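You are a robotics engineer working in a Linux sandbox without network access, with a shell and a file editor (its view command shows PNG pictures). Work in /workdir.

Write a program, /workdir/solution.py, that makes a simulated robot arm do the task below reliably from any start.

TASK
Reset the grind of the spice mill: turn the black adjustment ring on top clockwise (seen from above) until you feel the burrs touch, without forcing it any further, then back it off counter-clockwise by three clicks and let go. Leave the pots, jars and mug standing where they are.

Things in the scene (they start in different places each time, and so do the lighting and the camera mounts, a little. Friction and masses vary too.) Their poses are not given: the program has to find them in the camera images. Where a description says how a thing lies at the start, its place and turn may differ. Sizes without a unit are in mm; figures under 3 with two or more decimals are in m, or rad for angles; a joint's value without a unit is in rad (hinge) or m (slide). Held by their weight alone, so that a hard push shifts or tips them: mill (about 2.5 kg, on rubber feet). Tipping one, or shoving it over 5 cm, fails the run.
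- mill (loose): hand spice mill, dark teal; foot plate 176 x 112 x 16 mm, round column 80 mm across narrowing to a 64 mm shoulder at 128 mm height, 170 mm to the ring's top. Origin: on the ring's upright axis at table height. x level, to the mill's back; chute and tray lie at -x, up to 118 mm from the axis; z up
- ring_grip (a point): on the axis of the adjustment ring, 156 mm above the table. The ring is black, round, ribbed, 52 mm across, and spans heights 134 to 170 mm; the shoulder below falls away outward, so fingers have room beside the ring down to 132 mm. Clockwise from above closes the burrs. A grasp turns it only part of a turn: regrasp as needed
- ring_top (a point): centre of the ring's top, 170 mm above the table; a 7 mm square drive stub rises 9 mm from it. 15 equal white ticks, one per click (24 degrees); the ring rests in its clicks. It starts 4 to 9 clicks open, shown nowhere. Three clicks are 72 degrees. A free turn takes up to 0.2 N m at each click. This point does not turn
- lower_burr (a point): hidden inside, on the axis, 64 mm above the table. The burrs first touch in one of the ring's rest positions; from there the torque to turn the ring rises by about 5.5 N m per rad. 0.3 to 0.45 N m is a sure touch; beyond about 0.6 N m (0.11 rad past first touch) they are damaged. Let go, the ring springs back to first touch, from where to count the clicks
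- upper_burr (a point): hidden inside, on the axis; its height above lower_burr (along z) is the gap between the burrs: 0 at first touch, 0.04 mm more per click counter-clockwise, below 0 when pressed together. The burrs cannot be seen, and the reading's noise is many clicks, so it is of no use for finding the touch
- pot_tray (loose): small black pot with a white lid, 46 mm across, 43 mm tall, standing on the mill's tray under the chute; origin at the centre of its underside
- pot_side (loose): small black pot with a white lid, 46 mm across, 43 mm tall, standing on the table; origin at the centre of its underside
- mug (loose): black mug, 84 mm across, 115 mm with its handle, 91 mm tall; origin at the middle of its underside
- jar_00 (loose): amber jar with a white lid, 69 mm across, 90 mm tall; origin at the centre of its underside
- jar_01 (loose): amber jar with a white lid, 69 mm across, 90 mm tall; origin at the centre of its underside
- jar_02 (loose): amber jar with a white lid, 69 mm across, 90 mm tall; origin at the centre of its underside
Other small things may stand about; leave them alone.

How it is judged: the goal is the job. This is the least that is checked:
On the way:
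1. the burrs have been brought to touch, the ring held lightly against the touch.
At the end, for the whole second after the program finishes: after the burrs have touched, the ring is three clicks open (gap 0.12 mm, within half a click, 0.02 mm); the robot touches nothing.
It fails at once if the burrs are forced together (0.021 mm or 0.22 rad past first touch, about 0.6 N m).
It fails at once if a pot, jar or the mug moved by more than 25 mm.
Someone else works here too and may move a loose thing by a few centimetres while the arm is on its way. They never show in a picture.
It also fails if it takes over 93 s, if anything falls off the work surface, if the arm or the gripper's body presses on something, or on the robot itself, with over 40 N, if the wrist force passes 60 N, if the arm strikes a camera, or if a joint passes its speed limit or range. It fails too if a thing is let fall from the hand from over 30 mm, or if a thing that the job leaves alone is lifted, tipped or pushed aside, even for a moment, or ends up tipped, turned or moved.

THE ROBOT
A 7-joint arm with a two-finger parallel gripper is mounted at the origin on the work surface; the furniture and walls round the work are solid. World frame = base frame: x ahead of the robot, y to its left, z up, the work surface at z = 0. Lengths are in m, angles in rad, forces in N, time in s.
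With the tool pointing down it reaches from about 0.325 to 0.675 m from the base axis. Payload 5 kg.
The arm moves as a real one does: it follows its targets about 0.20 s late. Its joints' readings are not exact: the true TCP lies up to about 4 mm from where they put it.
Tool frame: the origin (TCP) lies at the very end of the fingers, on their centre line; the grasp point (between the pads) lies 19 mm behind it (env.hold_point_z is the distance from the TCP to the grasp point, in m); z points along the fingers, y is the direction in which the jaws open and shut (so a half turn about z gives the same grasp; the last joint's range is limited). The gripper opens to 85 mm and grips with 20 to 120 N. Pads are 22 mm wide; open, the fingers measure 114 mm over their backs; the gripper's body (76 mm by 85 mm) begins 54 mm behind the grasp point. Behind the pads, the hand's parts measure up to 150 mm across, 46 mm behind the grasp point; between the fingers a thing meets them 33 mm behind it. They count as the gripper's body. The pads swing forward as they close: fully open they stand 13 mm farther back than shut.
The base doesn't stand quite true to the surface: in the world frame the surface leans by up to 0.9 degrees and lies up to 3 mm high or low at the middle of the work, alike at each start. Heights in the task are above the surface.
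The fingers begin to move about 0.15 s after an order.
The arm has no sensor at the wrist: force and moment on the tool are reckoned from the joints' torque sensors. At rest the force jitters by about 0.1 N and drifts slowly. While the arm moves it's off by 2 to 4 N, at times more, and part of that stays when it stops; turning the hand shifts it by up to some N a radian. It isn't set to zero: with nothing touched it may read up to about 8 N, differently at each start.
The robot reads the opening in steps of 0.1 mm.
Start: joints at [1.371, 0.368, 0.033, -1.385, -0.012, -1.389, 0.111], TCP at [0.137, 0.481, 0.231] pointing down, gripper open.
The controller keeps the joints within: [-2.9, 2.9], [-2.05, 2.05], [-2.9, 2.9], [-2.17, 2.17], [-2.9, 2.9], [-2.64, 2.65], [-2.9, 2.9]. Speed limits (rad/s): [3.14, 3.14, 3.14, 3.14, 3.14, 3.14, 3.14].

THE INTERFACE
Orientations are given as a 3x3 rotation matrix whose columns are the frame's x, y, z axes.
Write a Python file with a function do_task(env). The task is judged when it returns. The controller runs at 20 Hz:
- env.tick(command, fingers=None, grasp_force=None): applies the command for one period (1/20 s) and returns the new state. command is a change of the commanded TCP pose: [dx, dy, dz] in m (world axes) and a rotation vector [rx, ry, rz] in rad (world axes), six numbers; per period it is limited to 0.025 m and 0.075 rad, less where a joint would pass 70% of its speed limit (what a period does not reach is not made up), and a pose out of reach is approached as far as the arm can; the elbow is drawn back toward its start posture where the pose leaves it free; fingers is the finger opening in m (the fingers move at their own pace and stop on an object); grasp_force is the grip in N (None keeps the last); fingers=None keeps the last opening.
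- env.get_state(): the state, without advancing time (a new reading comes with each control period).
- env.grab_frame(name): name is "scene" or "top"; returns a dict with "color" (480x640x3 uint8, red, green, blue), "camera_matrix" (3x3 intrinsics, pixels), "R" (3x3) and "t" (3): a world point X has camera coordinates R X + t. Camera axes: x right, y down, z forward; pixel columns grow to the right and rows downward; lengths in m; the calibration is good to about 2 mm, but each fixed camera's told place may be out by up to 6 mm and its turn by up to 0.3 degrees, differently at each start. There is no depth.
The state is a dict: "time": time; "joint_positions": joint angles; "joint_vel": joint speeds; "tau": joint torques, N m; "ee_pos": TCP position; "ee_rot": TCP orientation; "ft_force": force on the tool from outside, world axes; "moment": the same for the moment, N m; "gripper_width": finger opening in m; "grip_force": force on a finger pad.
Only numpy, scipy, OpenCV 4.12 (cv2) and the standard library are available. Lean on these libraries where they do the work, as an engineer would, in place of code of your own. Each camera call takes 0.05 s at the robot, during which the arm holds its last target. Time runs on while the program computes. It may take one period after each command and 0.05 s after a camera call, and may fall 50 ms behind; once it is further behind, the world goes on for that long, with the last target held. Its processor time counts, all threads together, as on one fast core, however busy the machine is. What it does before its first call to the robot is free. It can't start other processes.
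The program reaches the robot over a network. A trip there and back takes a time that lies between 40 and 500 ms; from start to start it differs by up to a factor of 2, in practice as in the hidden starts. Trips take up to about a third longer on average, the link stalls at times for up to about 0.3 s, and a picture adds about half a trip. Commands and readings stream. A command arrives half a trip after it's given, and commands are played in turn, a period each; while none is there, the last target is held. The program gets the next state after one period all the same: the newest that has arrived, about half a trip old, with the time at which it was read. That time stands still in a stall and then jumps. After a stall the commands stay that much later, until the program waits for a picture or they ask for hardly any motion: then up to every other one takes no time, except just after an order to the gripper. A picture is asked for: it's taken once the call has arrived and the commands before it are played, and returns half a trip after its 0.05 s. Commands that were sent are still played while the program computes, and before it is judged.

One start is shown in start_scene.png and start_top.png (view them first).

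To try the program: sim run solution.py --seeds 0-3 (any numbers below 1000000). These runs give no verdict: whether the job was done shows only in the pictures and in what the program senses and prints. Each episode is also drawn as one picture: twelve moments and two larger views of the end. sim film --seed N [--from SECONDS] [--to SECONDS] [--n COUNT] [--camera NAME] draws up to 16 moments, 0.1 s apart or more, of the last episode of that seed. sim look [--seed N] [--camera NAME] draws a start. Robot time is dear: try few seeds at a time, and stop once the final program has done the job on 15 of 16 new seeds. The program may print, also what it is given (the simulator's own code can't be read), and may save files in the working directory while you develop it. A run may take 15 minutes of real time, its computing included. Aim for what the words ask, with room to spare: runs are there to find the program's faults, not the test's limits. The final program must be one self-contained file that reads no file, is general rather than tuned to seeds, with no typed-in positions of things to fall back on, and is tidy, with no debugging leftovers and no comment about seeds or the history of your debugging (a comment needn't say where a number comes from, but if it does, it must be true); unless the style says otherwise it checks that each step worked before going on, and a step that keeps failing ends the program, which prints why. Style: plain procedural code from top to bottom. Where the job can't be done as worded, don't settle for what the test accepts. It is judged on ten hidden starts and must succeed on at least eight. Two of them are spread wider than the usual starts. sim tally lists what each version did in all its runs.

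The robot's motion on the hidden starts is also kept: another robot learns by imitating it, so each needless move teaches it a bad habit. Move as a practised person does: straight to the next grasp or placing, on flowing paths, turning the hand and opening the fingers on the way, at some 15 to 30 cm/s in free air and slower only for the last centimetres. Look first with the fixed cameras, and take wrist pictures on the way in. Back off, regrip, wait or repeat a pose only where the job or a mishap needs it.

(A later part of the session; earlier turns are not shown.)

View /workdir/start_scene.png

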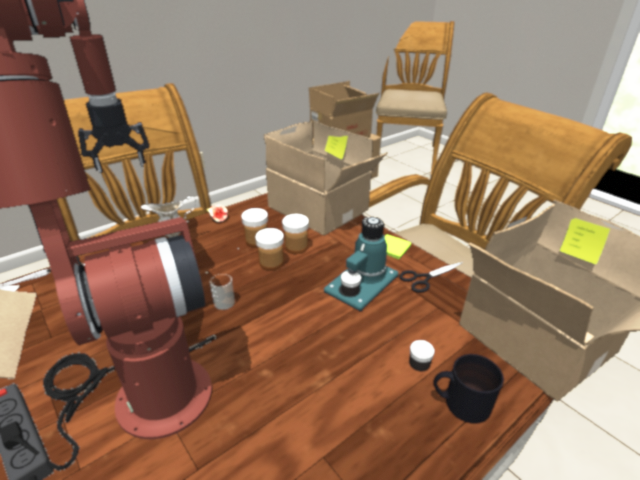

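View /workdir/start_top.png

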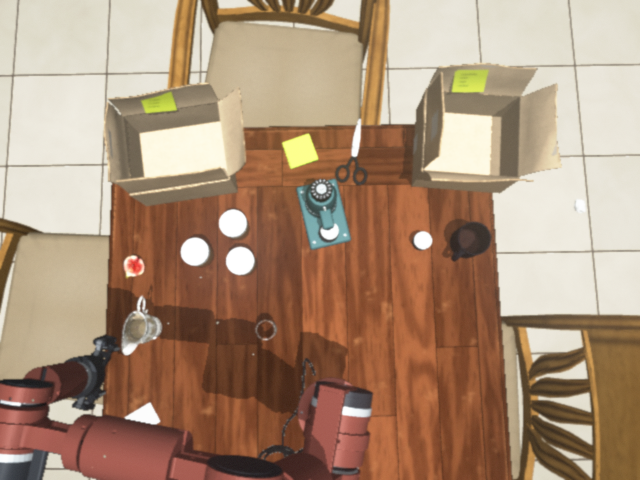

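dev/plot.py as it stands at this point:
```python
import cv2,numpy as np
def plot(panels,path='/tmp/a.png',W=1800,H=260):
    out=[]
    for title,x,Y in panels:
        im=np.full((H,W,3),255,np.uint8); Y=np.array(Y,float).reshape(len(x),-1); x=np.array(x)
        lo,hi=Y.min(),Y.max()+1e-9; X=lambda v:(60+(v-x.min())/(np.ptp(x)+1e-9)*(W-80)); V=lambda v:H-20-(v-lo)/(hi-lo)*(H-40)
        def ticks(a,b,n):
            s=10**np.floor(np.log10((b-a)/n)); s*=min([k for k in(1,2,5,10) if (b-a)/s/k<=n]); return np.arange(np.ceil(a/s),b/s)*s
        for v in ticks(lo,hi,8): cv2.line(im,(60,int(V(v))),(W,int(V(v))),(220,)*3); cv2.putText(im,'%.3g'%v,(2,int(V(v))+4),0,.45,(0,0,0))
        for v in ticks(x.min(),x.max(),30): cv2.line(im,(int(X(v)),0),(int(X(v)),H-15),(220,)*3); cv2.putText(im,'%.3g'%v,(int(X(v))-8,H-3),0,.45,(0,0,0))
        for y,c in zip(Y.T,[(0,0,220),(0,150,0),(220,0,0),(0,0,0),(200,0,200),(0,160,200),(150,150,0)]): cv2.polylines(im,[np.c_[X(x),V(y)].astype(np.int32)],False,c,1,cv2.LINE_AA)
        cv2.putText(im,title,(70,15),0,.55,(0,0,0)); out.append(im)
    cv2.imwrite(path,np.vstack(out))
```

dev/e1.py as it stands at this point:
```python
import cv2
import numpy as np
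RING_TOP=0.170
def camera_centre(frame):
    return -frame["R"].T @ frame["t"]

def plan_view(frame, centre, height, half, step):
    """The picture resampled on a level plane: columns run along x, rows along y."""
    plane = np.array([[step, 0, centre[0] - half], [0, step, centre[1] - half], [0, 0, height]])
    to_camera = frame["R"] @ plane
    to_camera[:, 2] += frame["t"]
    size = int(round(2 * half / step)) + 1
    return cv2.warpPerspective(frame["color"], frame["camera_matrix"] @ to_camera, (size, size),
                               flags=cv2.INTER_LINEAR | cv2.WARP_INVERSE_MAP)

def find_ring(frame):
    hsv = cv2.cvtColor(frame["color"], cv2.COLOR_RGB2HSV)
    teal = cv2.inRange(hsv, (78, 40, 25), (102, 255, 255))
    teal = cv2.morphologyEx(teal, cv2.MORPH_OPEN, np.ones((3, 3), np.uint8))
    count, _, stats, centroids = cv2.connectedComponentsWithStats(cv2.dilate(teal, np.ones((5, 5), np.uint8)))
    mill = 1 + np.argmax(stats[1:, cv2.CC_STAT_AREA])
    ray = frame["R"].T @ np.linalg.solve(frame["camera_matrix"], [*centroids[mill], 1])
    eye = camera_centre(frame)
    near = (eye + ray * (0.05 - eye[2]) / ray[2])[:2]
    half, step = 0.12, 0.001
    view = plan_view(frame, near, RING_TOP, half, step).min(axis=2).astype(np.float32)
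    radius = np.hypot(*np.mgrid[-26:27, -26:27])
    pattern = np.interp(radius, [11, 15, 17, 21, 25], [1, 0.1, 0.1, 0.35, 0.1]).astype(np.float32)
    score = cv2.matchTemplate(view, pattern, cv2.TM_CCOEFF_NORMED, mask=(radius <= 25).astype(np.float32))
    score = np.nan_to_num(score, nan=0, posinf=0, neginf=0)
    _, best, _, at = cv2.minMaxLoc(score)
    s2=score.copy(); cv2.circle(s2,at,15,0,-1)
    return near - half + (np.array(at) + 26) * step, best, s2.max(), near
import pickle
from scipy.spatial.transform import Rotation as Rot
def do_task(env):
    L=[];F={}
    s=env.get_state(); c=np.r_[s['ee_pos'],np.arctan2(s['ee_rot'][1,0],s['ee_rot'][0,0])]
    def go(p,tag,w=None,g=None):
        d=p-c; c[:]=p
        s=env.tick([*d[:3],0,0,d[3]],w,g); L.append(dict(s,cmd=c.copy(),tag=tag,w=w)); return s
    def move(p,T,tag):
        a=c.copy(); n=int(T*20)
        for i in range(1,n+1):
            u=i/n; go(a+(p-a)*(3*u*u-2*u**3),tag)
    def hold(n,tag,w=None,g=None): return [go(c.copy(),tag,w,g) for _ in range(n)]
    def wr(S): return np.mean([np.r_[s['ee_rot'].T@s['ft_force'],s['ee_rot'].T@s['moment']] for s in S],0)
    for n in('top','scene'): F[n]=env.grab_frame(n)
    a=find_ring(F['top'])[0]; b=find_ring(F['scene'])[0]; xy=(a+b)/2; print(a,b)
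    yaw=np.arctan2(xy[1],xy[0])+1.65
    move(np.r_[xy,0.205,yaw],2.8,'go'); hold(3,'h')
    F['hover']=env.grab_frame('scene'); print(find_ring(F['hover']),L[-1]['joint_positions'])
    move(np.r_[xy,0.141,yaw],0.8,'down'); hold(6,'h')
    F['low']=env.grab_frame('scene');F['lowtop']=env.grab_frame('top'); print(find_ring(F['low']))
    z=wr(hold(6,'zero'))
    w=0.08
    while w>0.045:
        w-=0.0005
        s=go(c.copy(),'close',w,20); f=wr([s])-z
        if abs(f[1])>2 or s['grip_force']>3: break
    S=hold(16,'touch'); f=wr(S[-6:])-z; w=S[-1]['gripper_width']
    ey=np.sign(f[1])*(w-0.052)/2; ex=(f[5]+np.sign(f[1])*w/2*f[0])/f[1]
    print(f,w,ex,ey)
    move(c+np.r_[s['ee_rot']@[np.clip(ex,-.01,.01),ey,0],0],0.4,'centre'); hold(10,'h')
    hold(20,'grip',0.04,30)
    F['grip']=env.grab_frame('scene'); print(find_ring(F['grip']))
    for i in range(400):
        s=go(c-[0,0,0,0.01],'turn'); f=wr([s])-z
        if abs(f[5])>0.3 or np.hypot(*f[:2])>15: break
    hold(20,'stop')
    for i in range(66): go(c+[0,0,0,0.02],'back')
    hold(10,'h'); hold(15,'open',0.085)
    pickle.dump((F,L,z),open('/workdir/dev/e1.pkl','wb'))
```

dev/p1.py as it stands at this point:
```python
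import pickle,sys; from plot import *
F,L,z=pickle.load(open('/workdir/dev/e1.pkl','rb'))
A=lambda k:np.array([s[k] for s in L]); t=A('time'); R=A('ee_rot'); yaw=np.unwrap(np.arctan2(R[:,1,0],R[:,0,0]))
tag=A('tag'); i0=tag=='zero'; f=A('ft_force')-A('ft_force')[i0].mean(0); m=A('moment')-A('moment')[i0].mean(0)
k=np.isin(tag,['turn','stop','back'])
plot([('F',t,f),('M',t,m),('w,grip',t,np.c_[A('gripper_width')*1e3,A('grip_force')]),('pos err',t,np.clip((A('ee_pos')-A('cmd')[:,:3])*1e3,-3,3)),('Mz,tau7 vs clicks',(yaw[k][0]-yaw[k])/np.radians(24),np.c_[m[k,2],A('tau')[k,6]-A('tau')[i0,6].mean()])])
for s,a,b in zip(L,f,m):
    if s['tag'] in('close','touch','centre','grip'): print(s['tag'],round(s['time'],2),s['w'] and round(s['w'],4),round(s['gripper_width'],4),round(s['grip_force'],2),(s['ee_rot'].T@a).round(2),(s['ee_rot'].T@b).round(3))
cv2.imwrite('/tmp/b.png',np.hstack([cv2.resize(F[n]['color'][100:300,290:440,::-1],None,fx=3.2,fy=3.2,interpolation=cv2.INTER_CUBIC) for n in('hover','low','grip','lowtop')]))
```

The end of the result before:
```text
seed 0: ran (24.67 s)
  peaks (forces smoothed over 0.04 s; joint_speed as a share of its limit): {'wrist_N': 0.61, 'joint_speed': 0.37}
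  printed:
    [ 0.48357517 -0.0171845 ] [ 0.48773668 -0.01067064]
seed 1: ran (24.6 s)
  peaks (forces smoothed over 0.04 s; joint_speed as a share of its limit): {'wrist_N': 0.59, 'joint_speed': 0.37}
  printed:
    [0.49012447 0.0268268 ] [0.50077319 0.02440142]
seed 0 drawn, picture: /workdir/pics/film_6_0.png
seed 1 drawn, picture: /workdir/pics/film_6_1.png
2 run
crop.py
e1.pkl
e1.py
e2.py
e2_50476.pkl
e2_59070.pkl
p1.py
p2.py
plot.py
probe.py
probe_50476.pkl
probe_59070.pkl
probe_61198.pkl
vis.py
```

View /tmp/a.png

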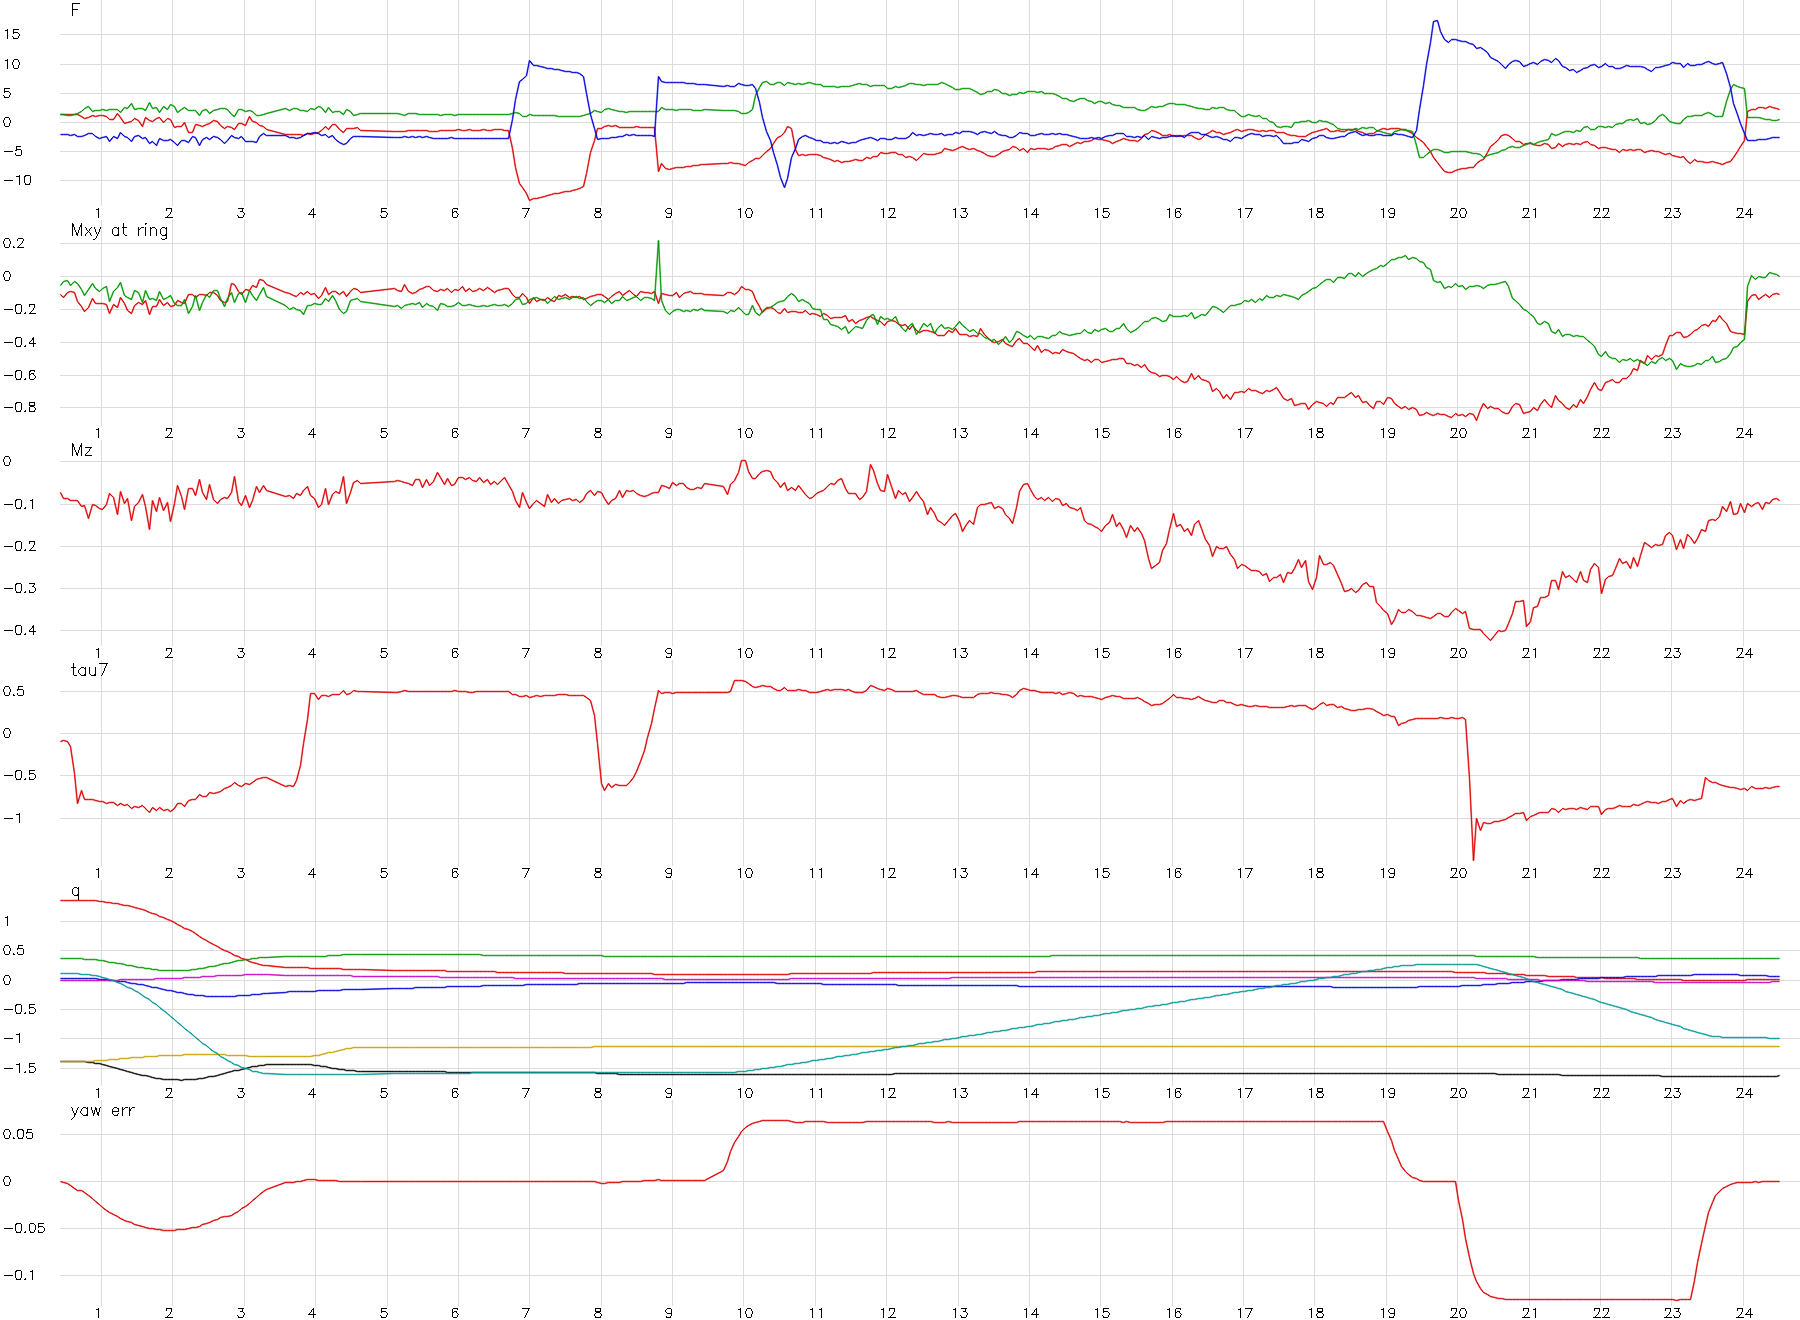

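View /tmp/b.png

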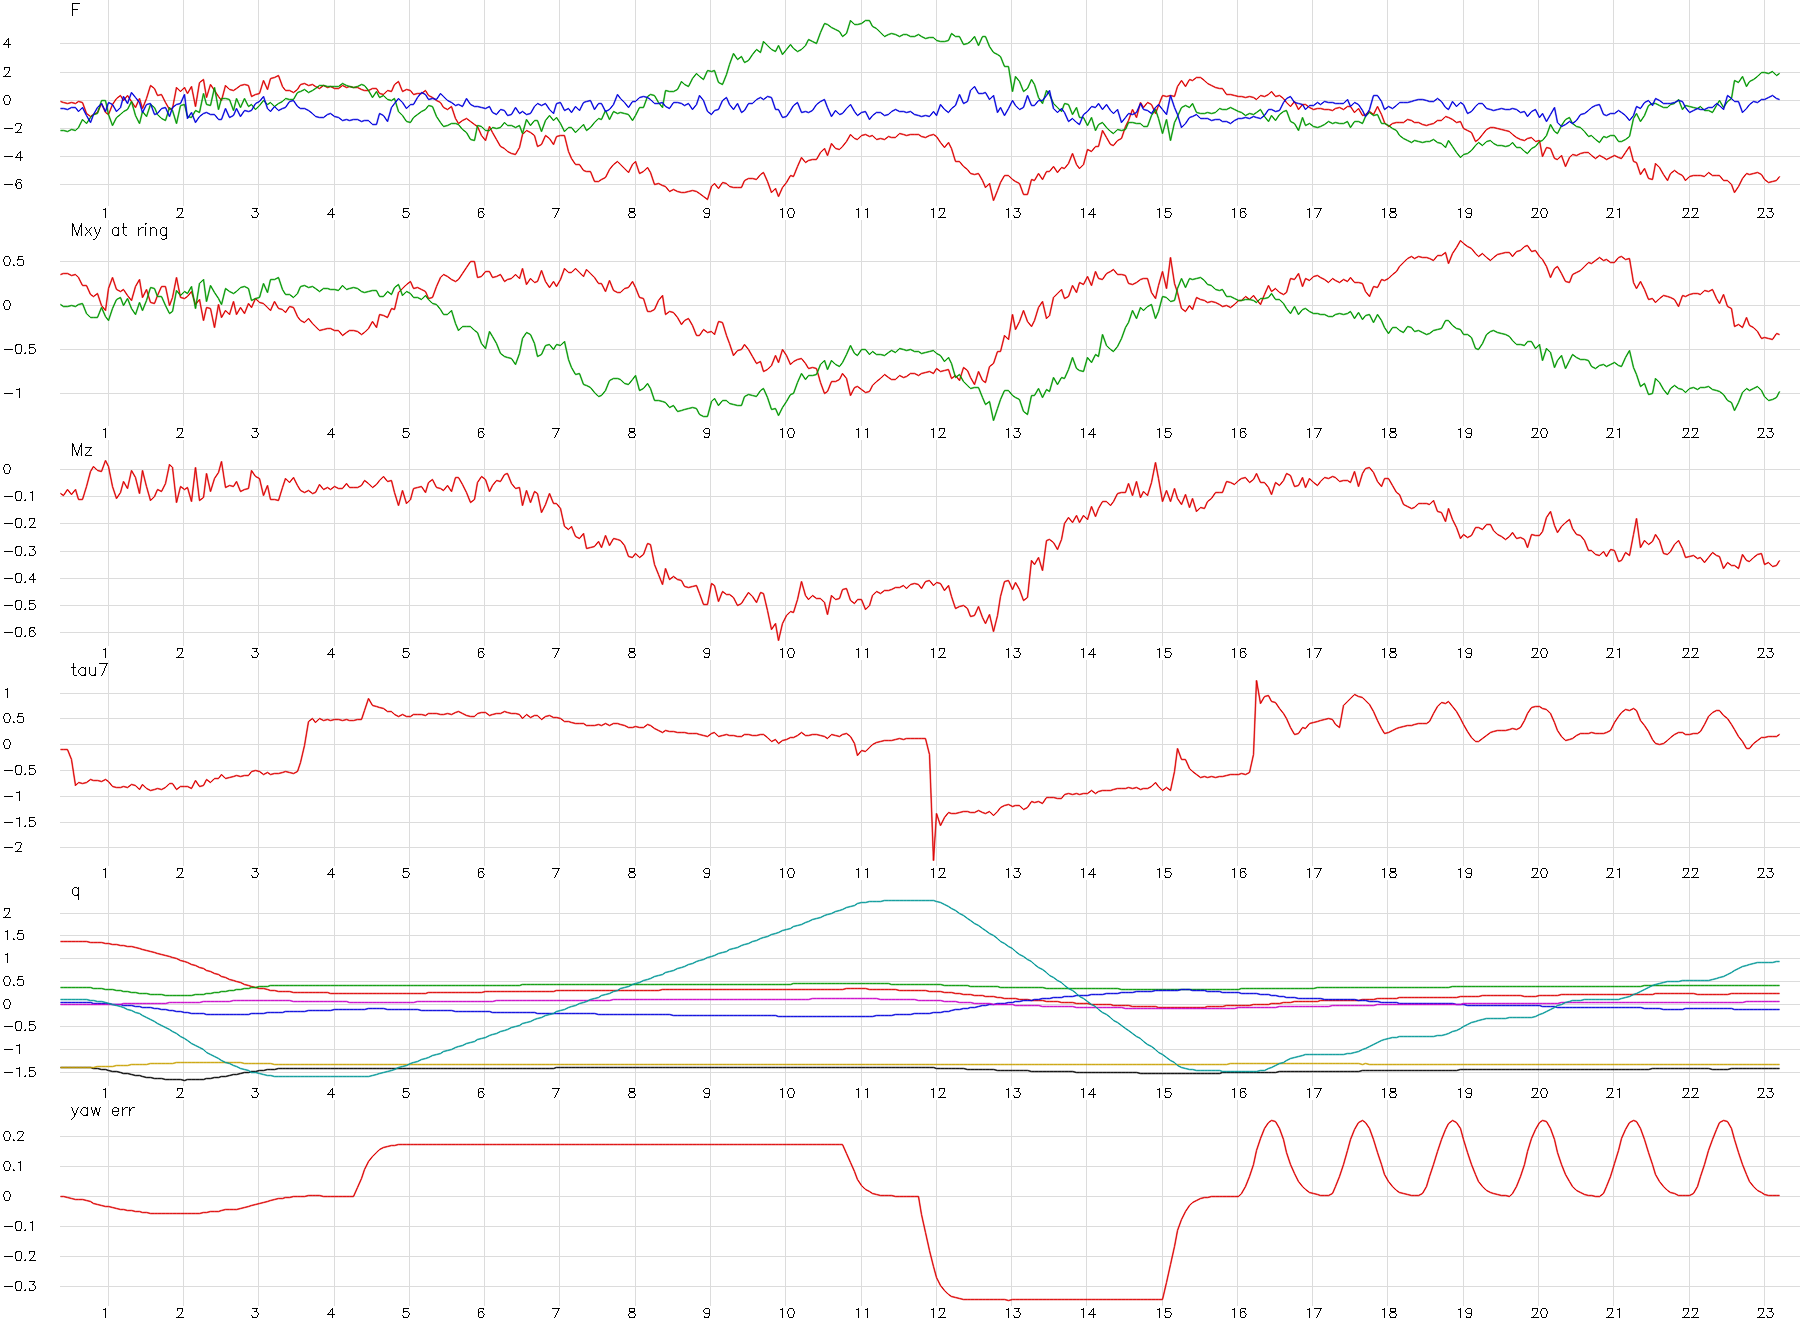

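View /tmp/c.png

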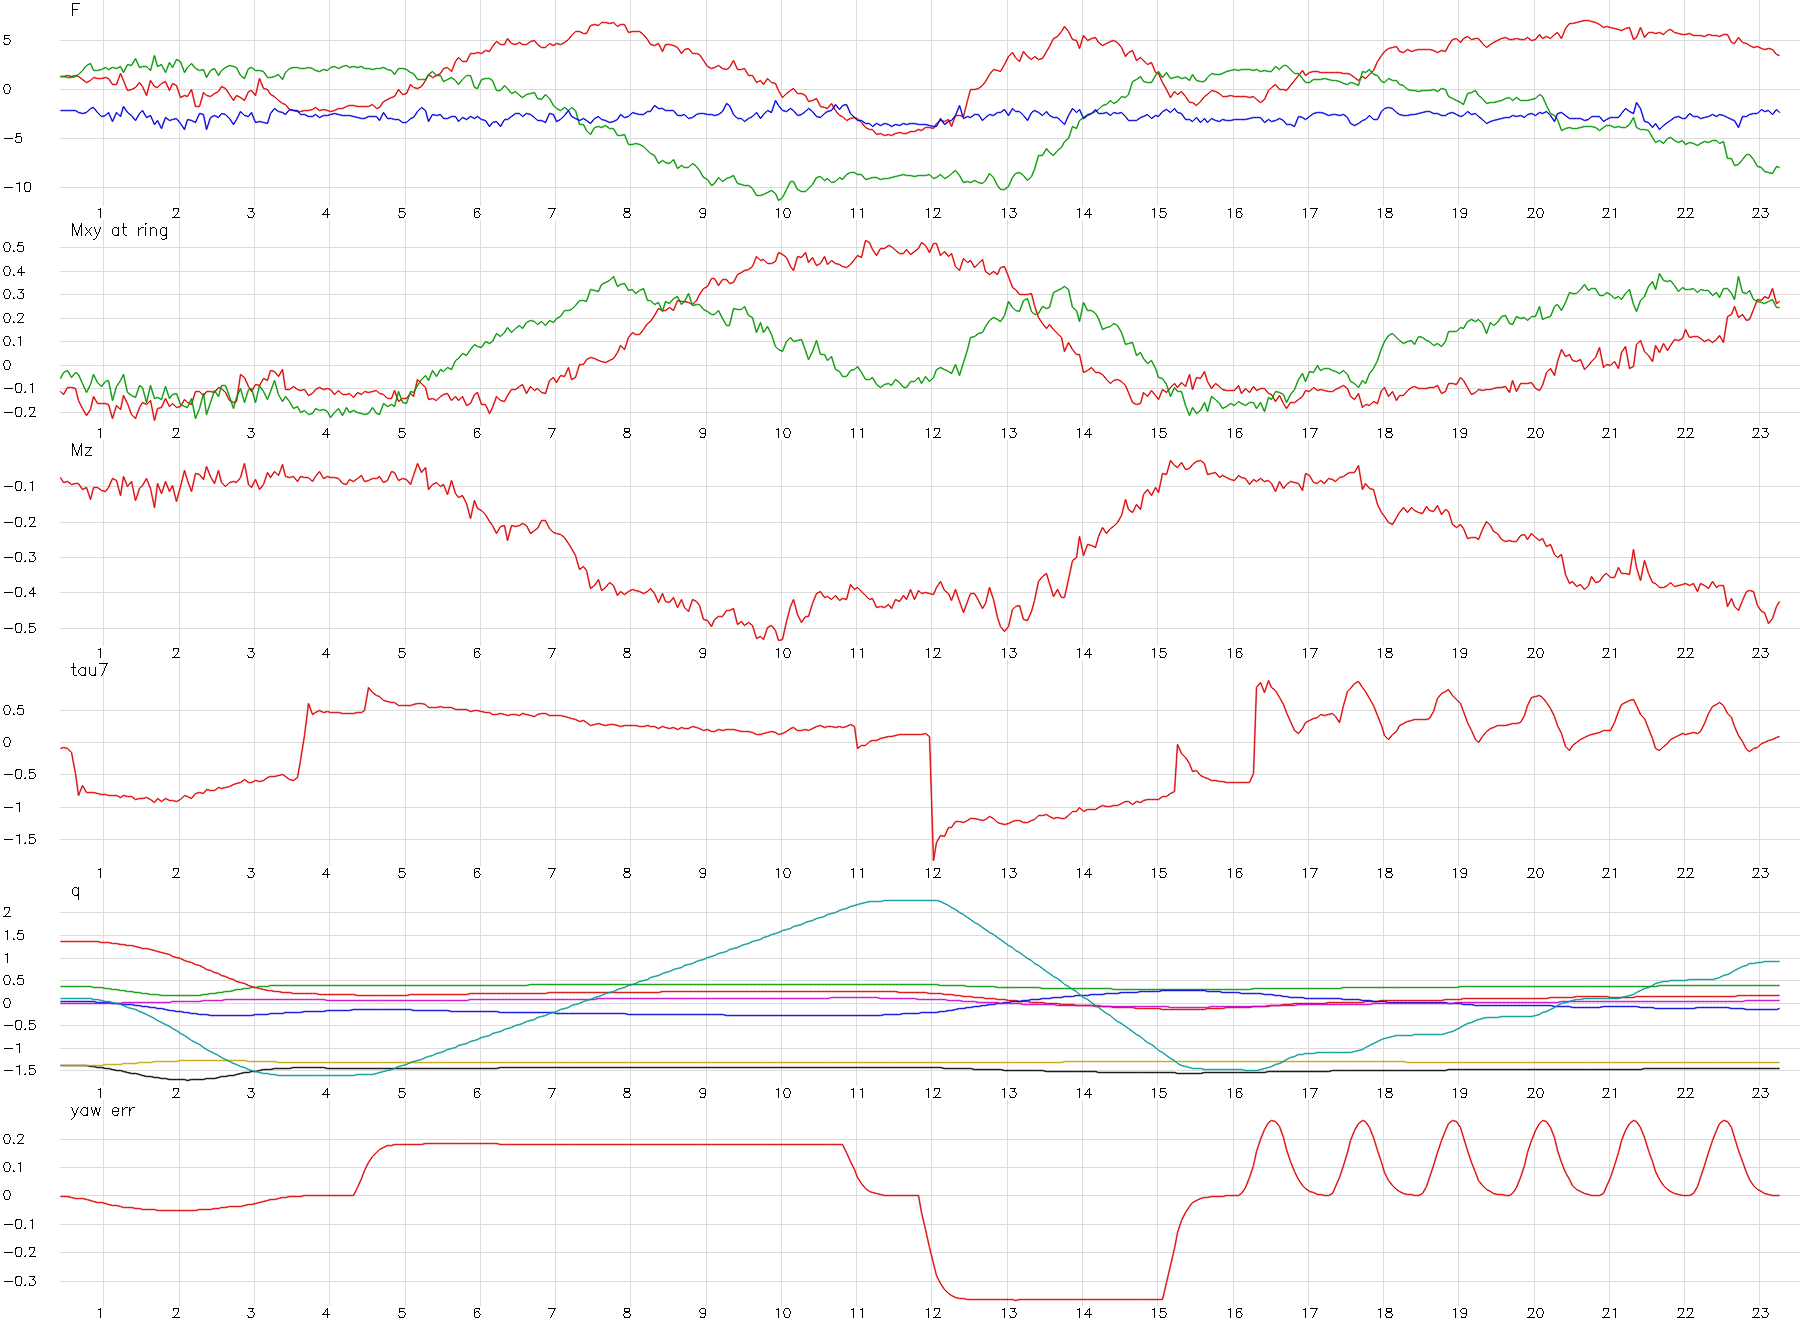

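```bash
cd /workdir; python3 - <<'E'
s=open('dev/e1.py').read()
i=s.index("    yaw=np.arctan2(xy"); 
s=s[:i]+'''    yaw=np.arctan2(xy[1],xy[0])+2.3
    move(np.r_[xy,0.225,yaw],2.8,'go'); hold(6,'h')
    def pic(k,n='scene'):
        F[k]=env.grab_frame(n); F[k]['state']=env.get_state()
    pic('hover'); print(find_ring(F['hover']),L[-1]['joint_positions'])
    move(np.r_[xy,0.141,yaw],0.8,'down'); hold(8,'h')
    pic('low')
    def touch(w,centre=True):
        while w>0.045:
            w-=0.0003
            s=go(c.copy(),'close',w,20)
            if s['grip_force']>0.1: break
        z=wr(L[-6:-1]); wc=s['gripper_width']
        S=hold(10,'touch',wc-0.0007); f=wr(S[2:])-z
        ey=np.sign(f[1])*(wc-0.0517)/2; ex=(f[5]+np.sign(f[1])*wc/2*f[0])/f[1]
        print('yaw %.2f'%c[3],f.round(2),'w',wc,'ex %.4f ey %.4f'%(ex,ey),'g',round(S[-1]['grip_force'],2),(s['ee_pos']+s['ee_rot']@[ex,ey,0]).round(4))
        hold(2,'h',wc+0.003)
        if centre: move(c+np.r_[s['ee_rot']@[0,ey,0],0],0.3,'centre')
    touch(0.078); hold(1,'h',0.08)
    move(c-[0,0,0,1.571],1.7,'wind'); hold(6,'h')
    touch(0.074); print('centre',c)
    hold(1,'h',0.062); move(c+[0,0,0,1.571],1.7,'wind'); hold(4,'h')
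    for k in range(4):
        touch(0.056,False); move(c-[0,0,0,0.07],0.2,'wind'); hold(4,'h')
    hold(12,'grip',0.04,30)
    pic('grip')
    y0=c[3]
    def ang(s): return (y0-np.arctan2(s['ee_rot'][1,0],s['ee_rot'][0,0])+1)%(2*np.pi)-1
    n0=len(L)
    move(c-[0,0,0,3.4*0.419],2.5,'turn')
    n=0
    while n<8 and y0-c[3]<4.0:
        A=np.array([ang(s) for s in L[n0:]]); M=np.array([s['moment'][2] for s in L[n0:]])
        T=M[-1]-np.median(M[(A>A[-1]-0.4)&(A<A[-1]-0.12)])
        goal=A[-1]+min(0.06,(0.34-T)/5.5)
        go(c-[0,0,0,np.clip(goal-(y0-c[3]),-0.003,0.012)],'turn')
        n=n+1 if T>0.27 else 0
    hold(10,'stop'); print('touch',A[-1]/0.419,T)
    move(c+[0,0,0,1.257+0.06],2.5,'back')
    hold(10,'h'); pic('end'); hold(15,'open',0.085); pic('open')
    pickle.dump((F,L,y0),open('/workdir/dev/e3_%d.pkl'%(abs(F['top']['t'][0])*1e6),'wb')); print(int(abs(F['top']['t'][0])*1e6))
'''
open('dev/e3.py','w').write(s)
E
cat > dev/p3.py <<'E'
import pickle,sys; from plot import *
P=[]
for p in sys.argv[1:]:
    F,L,y0=pickle.load(open(p,'rb'))
    A=lambda k:np.array([s[k] for s in L]); t=A('time'); R=A('ee_rot'); yaw=np.unwrap(np.arctan2(R[:,1,0],R[:,0,0]))
    k=np.isin(A('tag'),['grip','turn','stop','back','open'])
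    P+=[(p,(y0-yaw[k])/np.radians(24),A('moment')[k,2]),('F',t[k],np.c_[A('ft_force')[k],A('grip_force')[k]/3])]
plot(P)
E
sim run dev/e3.py --seeds 0-2; python3 dev/p3.py dev/e3_*.pkl
python3 - <<'E'
import pickle,glob,cv2,numpy as np
cv2.imwrite('/tmp/b.png',np.vstack([np.hstack([cv2.resize(F[n]['color'][40:280,290:440,::-1],None,fx=2.4,fy=2.4,interpolation=cv2.INTER_CUBIC) for n in('hover','low','grip','end','open')]) for F in [pickle.load(open(p,'rb'))[0] for p in sorted(glob.glob('/workdir/dev/e3_*.pkl'))]]))
E
```

View /tmp/a.png

View /tmp/b.png

```text
seed 0: ran (40.24 s)
  peaks (forces smoothed over 0.04 s; joint_speed as a share of its limit): {'wrist_N': 32.53, 'joint_speed': 0.44}
  printed:
    [ 0.48357517 -0.0171845 ] [ 0.48773668 -0.01067064]
    (array([ 0.48647191, -0.01103263]), 0.9200111031532288, np.float32(0.66055644), array([ 0.44347191, -0.02103263])) [ 0.20148547  0.37874346 -0.17416487 -1.40505972  0.06819712 -1.36092937
     -2.23979687]
    yaw 2.27 [-0.25 -2.93 -2.62  0.62 -0.05 -0.01] w 0.07018 ex -0.0001 ey -0.0092 g 1.37 [ 0.4787 -0.0199  0.1412]
    yaw 0.70 [-0.44 -3.7  -3.9   0.74 -0.08 -0.01] w 0.055990000000000005 ex 0.0000 ey -0.0021 g 1.91 [ 0.4772 -0.018   0.1412]
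    centre [ 0.47720949 -0.01824377  0.14100081  0.70033   ]
    yaw 2.27 [ 2.33 -2.2  -5.86  0.53  0.42 -0.01] w 0.05214 ex 0.0327 ey -0.0002 g 17.11 [0.4562 0.0068 0.1413]
    yaw 2.20 [ 0.58  0.31 -3.97 -0.01  0.11  0.  ] w 0.05214 ex 0.0559 ey 0.0002 g 16.93 [0.4446 0.0272 0.1413]
    yaw 2.13 [ 0.26  0.46 -2.74 -0.05  0.05 -0.03] w 0.05247 ex -0.0500 ey 0.0004 g 6.88 [ 0.5041 -0.0603  0.1412]
    yaw 2.06 [ 0.55 -0.21 -3.13  0.09  0.1  -0.  ] w 0.05214 ex 0.0771 ey -0.0002 g 16.63 [0.4408 0.0498 0.1412]
    touch 5.137126905150431 0.2925043792974879
    59070
seed 1: ran (42.9 s)
  peaks (forces smoothed over 0.04 s; joint_speed as a share of its limit): {'wrist_N': 31.12, 'joint_speed': 0.43}
  printed:
    [0.49012447 0.0268268 ] [0.50077319 0.02440142]
    (array([0.50076778, 0.02320737]), 0.8711326718330383, np.float32(0.6254527), array([ 0.45976778, -0.01079263])) [ 0.24254834  0.39231574 -0.12470218 -1.37971741  0.04978667 -1.37030783
     -2.22888514]
    yaw 2.35 [ 0.74 -3.42 -3.25  0.72  0.11  0.01] w 0.06556000000000001 ex 0.0028 ey -0.0069 g 1.62 [0.4886 0.0228 0.1412]
    yaw 0.78 [-0.1   1.79 -1.62 -0.39 -0.02  0.  ] w 0.056760000000000005 ex -0.0012 ey 0.0025 g 1.11 [0.4915 0.0182 0.1412]
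    centre [0.49230681 0.01893876 0.14100015 0.78065282]
    yaw 2.35 [ 1.74 -0.67 -5.38  0.15  0.3  -0.  ] w 0.05258 ex 0.0753 ey -0.0004 g 4.95 [0.439  0.0722 0.1415]
    yaw 2.28 [-0.17  0.36 -3.09 -0.06  0.04  0.02] w 0.052250000000000005 ex 0.0403 ey 0.0003 g 13.17 [0.4664 0.0498 0.1412]
    yaw 2.21 [ 0.39  0.29 -3.34 -0.04  0.1   0.  ] w 0.052250000000000005 ex 0.0413 ey 0.0003 g 13.07 [0.4679 0.0524 0.1412]
    yaw 2.14 [ 0.65 -0.1  -2.87  0.07  0.09  0.01] w 0.052250000000000005 ex 0.1222 ey -0.0003 g 12.85 [0.4261 0.1217 0.1412]
    touch 7.391806586000555 0.29229959464519006
    50476
seed 2: ran (45.92 s)
  peaks (forces smoothed over 0.04 s; joint_speed as a share of its limit): {'wrist_N': 31.64, 'joint_speed': 0.42}
  printed:
    [0.46731561 0.06568392] [0.46249258 0.07428533]
    (array([0.46244696, 0.07431164]), 0.9174419641494751, np.float32(0.63374287), array([0.42444696, 0.06331164])) [ 0.35935521  0.33067672 -0.13427992 -1.4659778   0.04623437 -1.34522313
     -2.2207198 ]
    yaw 2.45 [ 0.37 -3.03 -2.65  0.66  0.08  0.02] w 0.06996000000000001 ex -0.0023 ey -0.0091 g 1.39 [0.4609 0.0616 0.1412]
    yaw 0.88 [-0.27 -0.25 -2.95  0.05 -0.09 -0.02] w 0.05214 ex 0.0486 ey -0.0002 g 15.96 [0.49   0.1006 0.1412]
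    centre [0.45890759 0.06309647 0.14100039 0.87841374]
    yaw 2.45 [ 2.25 -1.89 -5.94  0.46  0.4   0.  ] w 0.05214 ex 0.0299 ey -0.0002 g 16.79 [0.4361 0.0822 0.1413]
    yaw 2.38 [ 0.35  1.16 -2.91 -0.13  0.06  0.02] w 0.05247 ex 0.0282 ey 0.0004 g 7.2 [0.4389 0.083  0.1412]
    yaw 2.31 [ 0.58  1.19 -2.83 -0.11  0.07 -0.  ] w 0.05247 ex 0.0113 ey 0.0004 g 7.03 [0.4517 0.0718 0.1412]
    yaw 2.24 [ 0.25 -0.13 -2.01  0.04  0.04  0.01] w 0.05247 ex -0.0400 ey -0.0004 g 6.69 [0.4835 0.0316 0.1412]
    touch 7.563738302230728 0.33732355185213464
    61198
seed 0 drawn, picture: /workdir/pics/film_9_0.png
seed 1 drawn, picture: /workdir/pics/film_9_1.png
seed 2 drawn, picture: /workdir/pics/film_9_2.png
3 run
```

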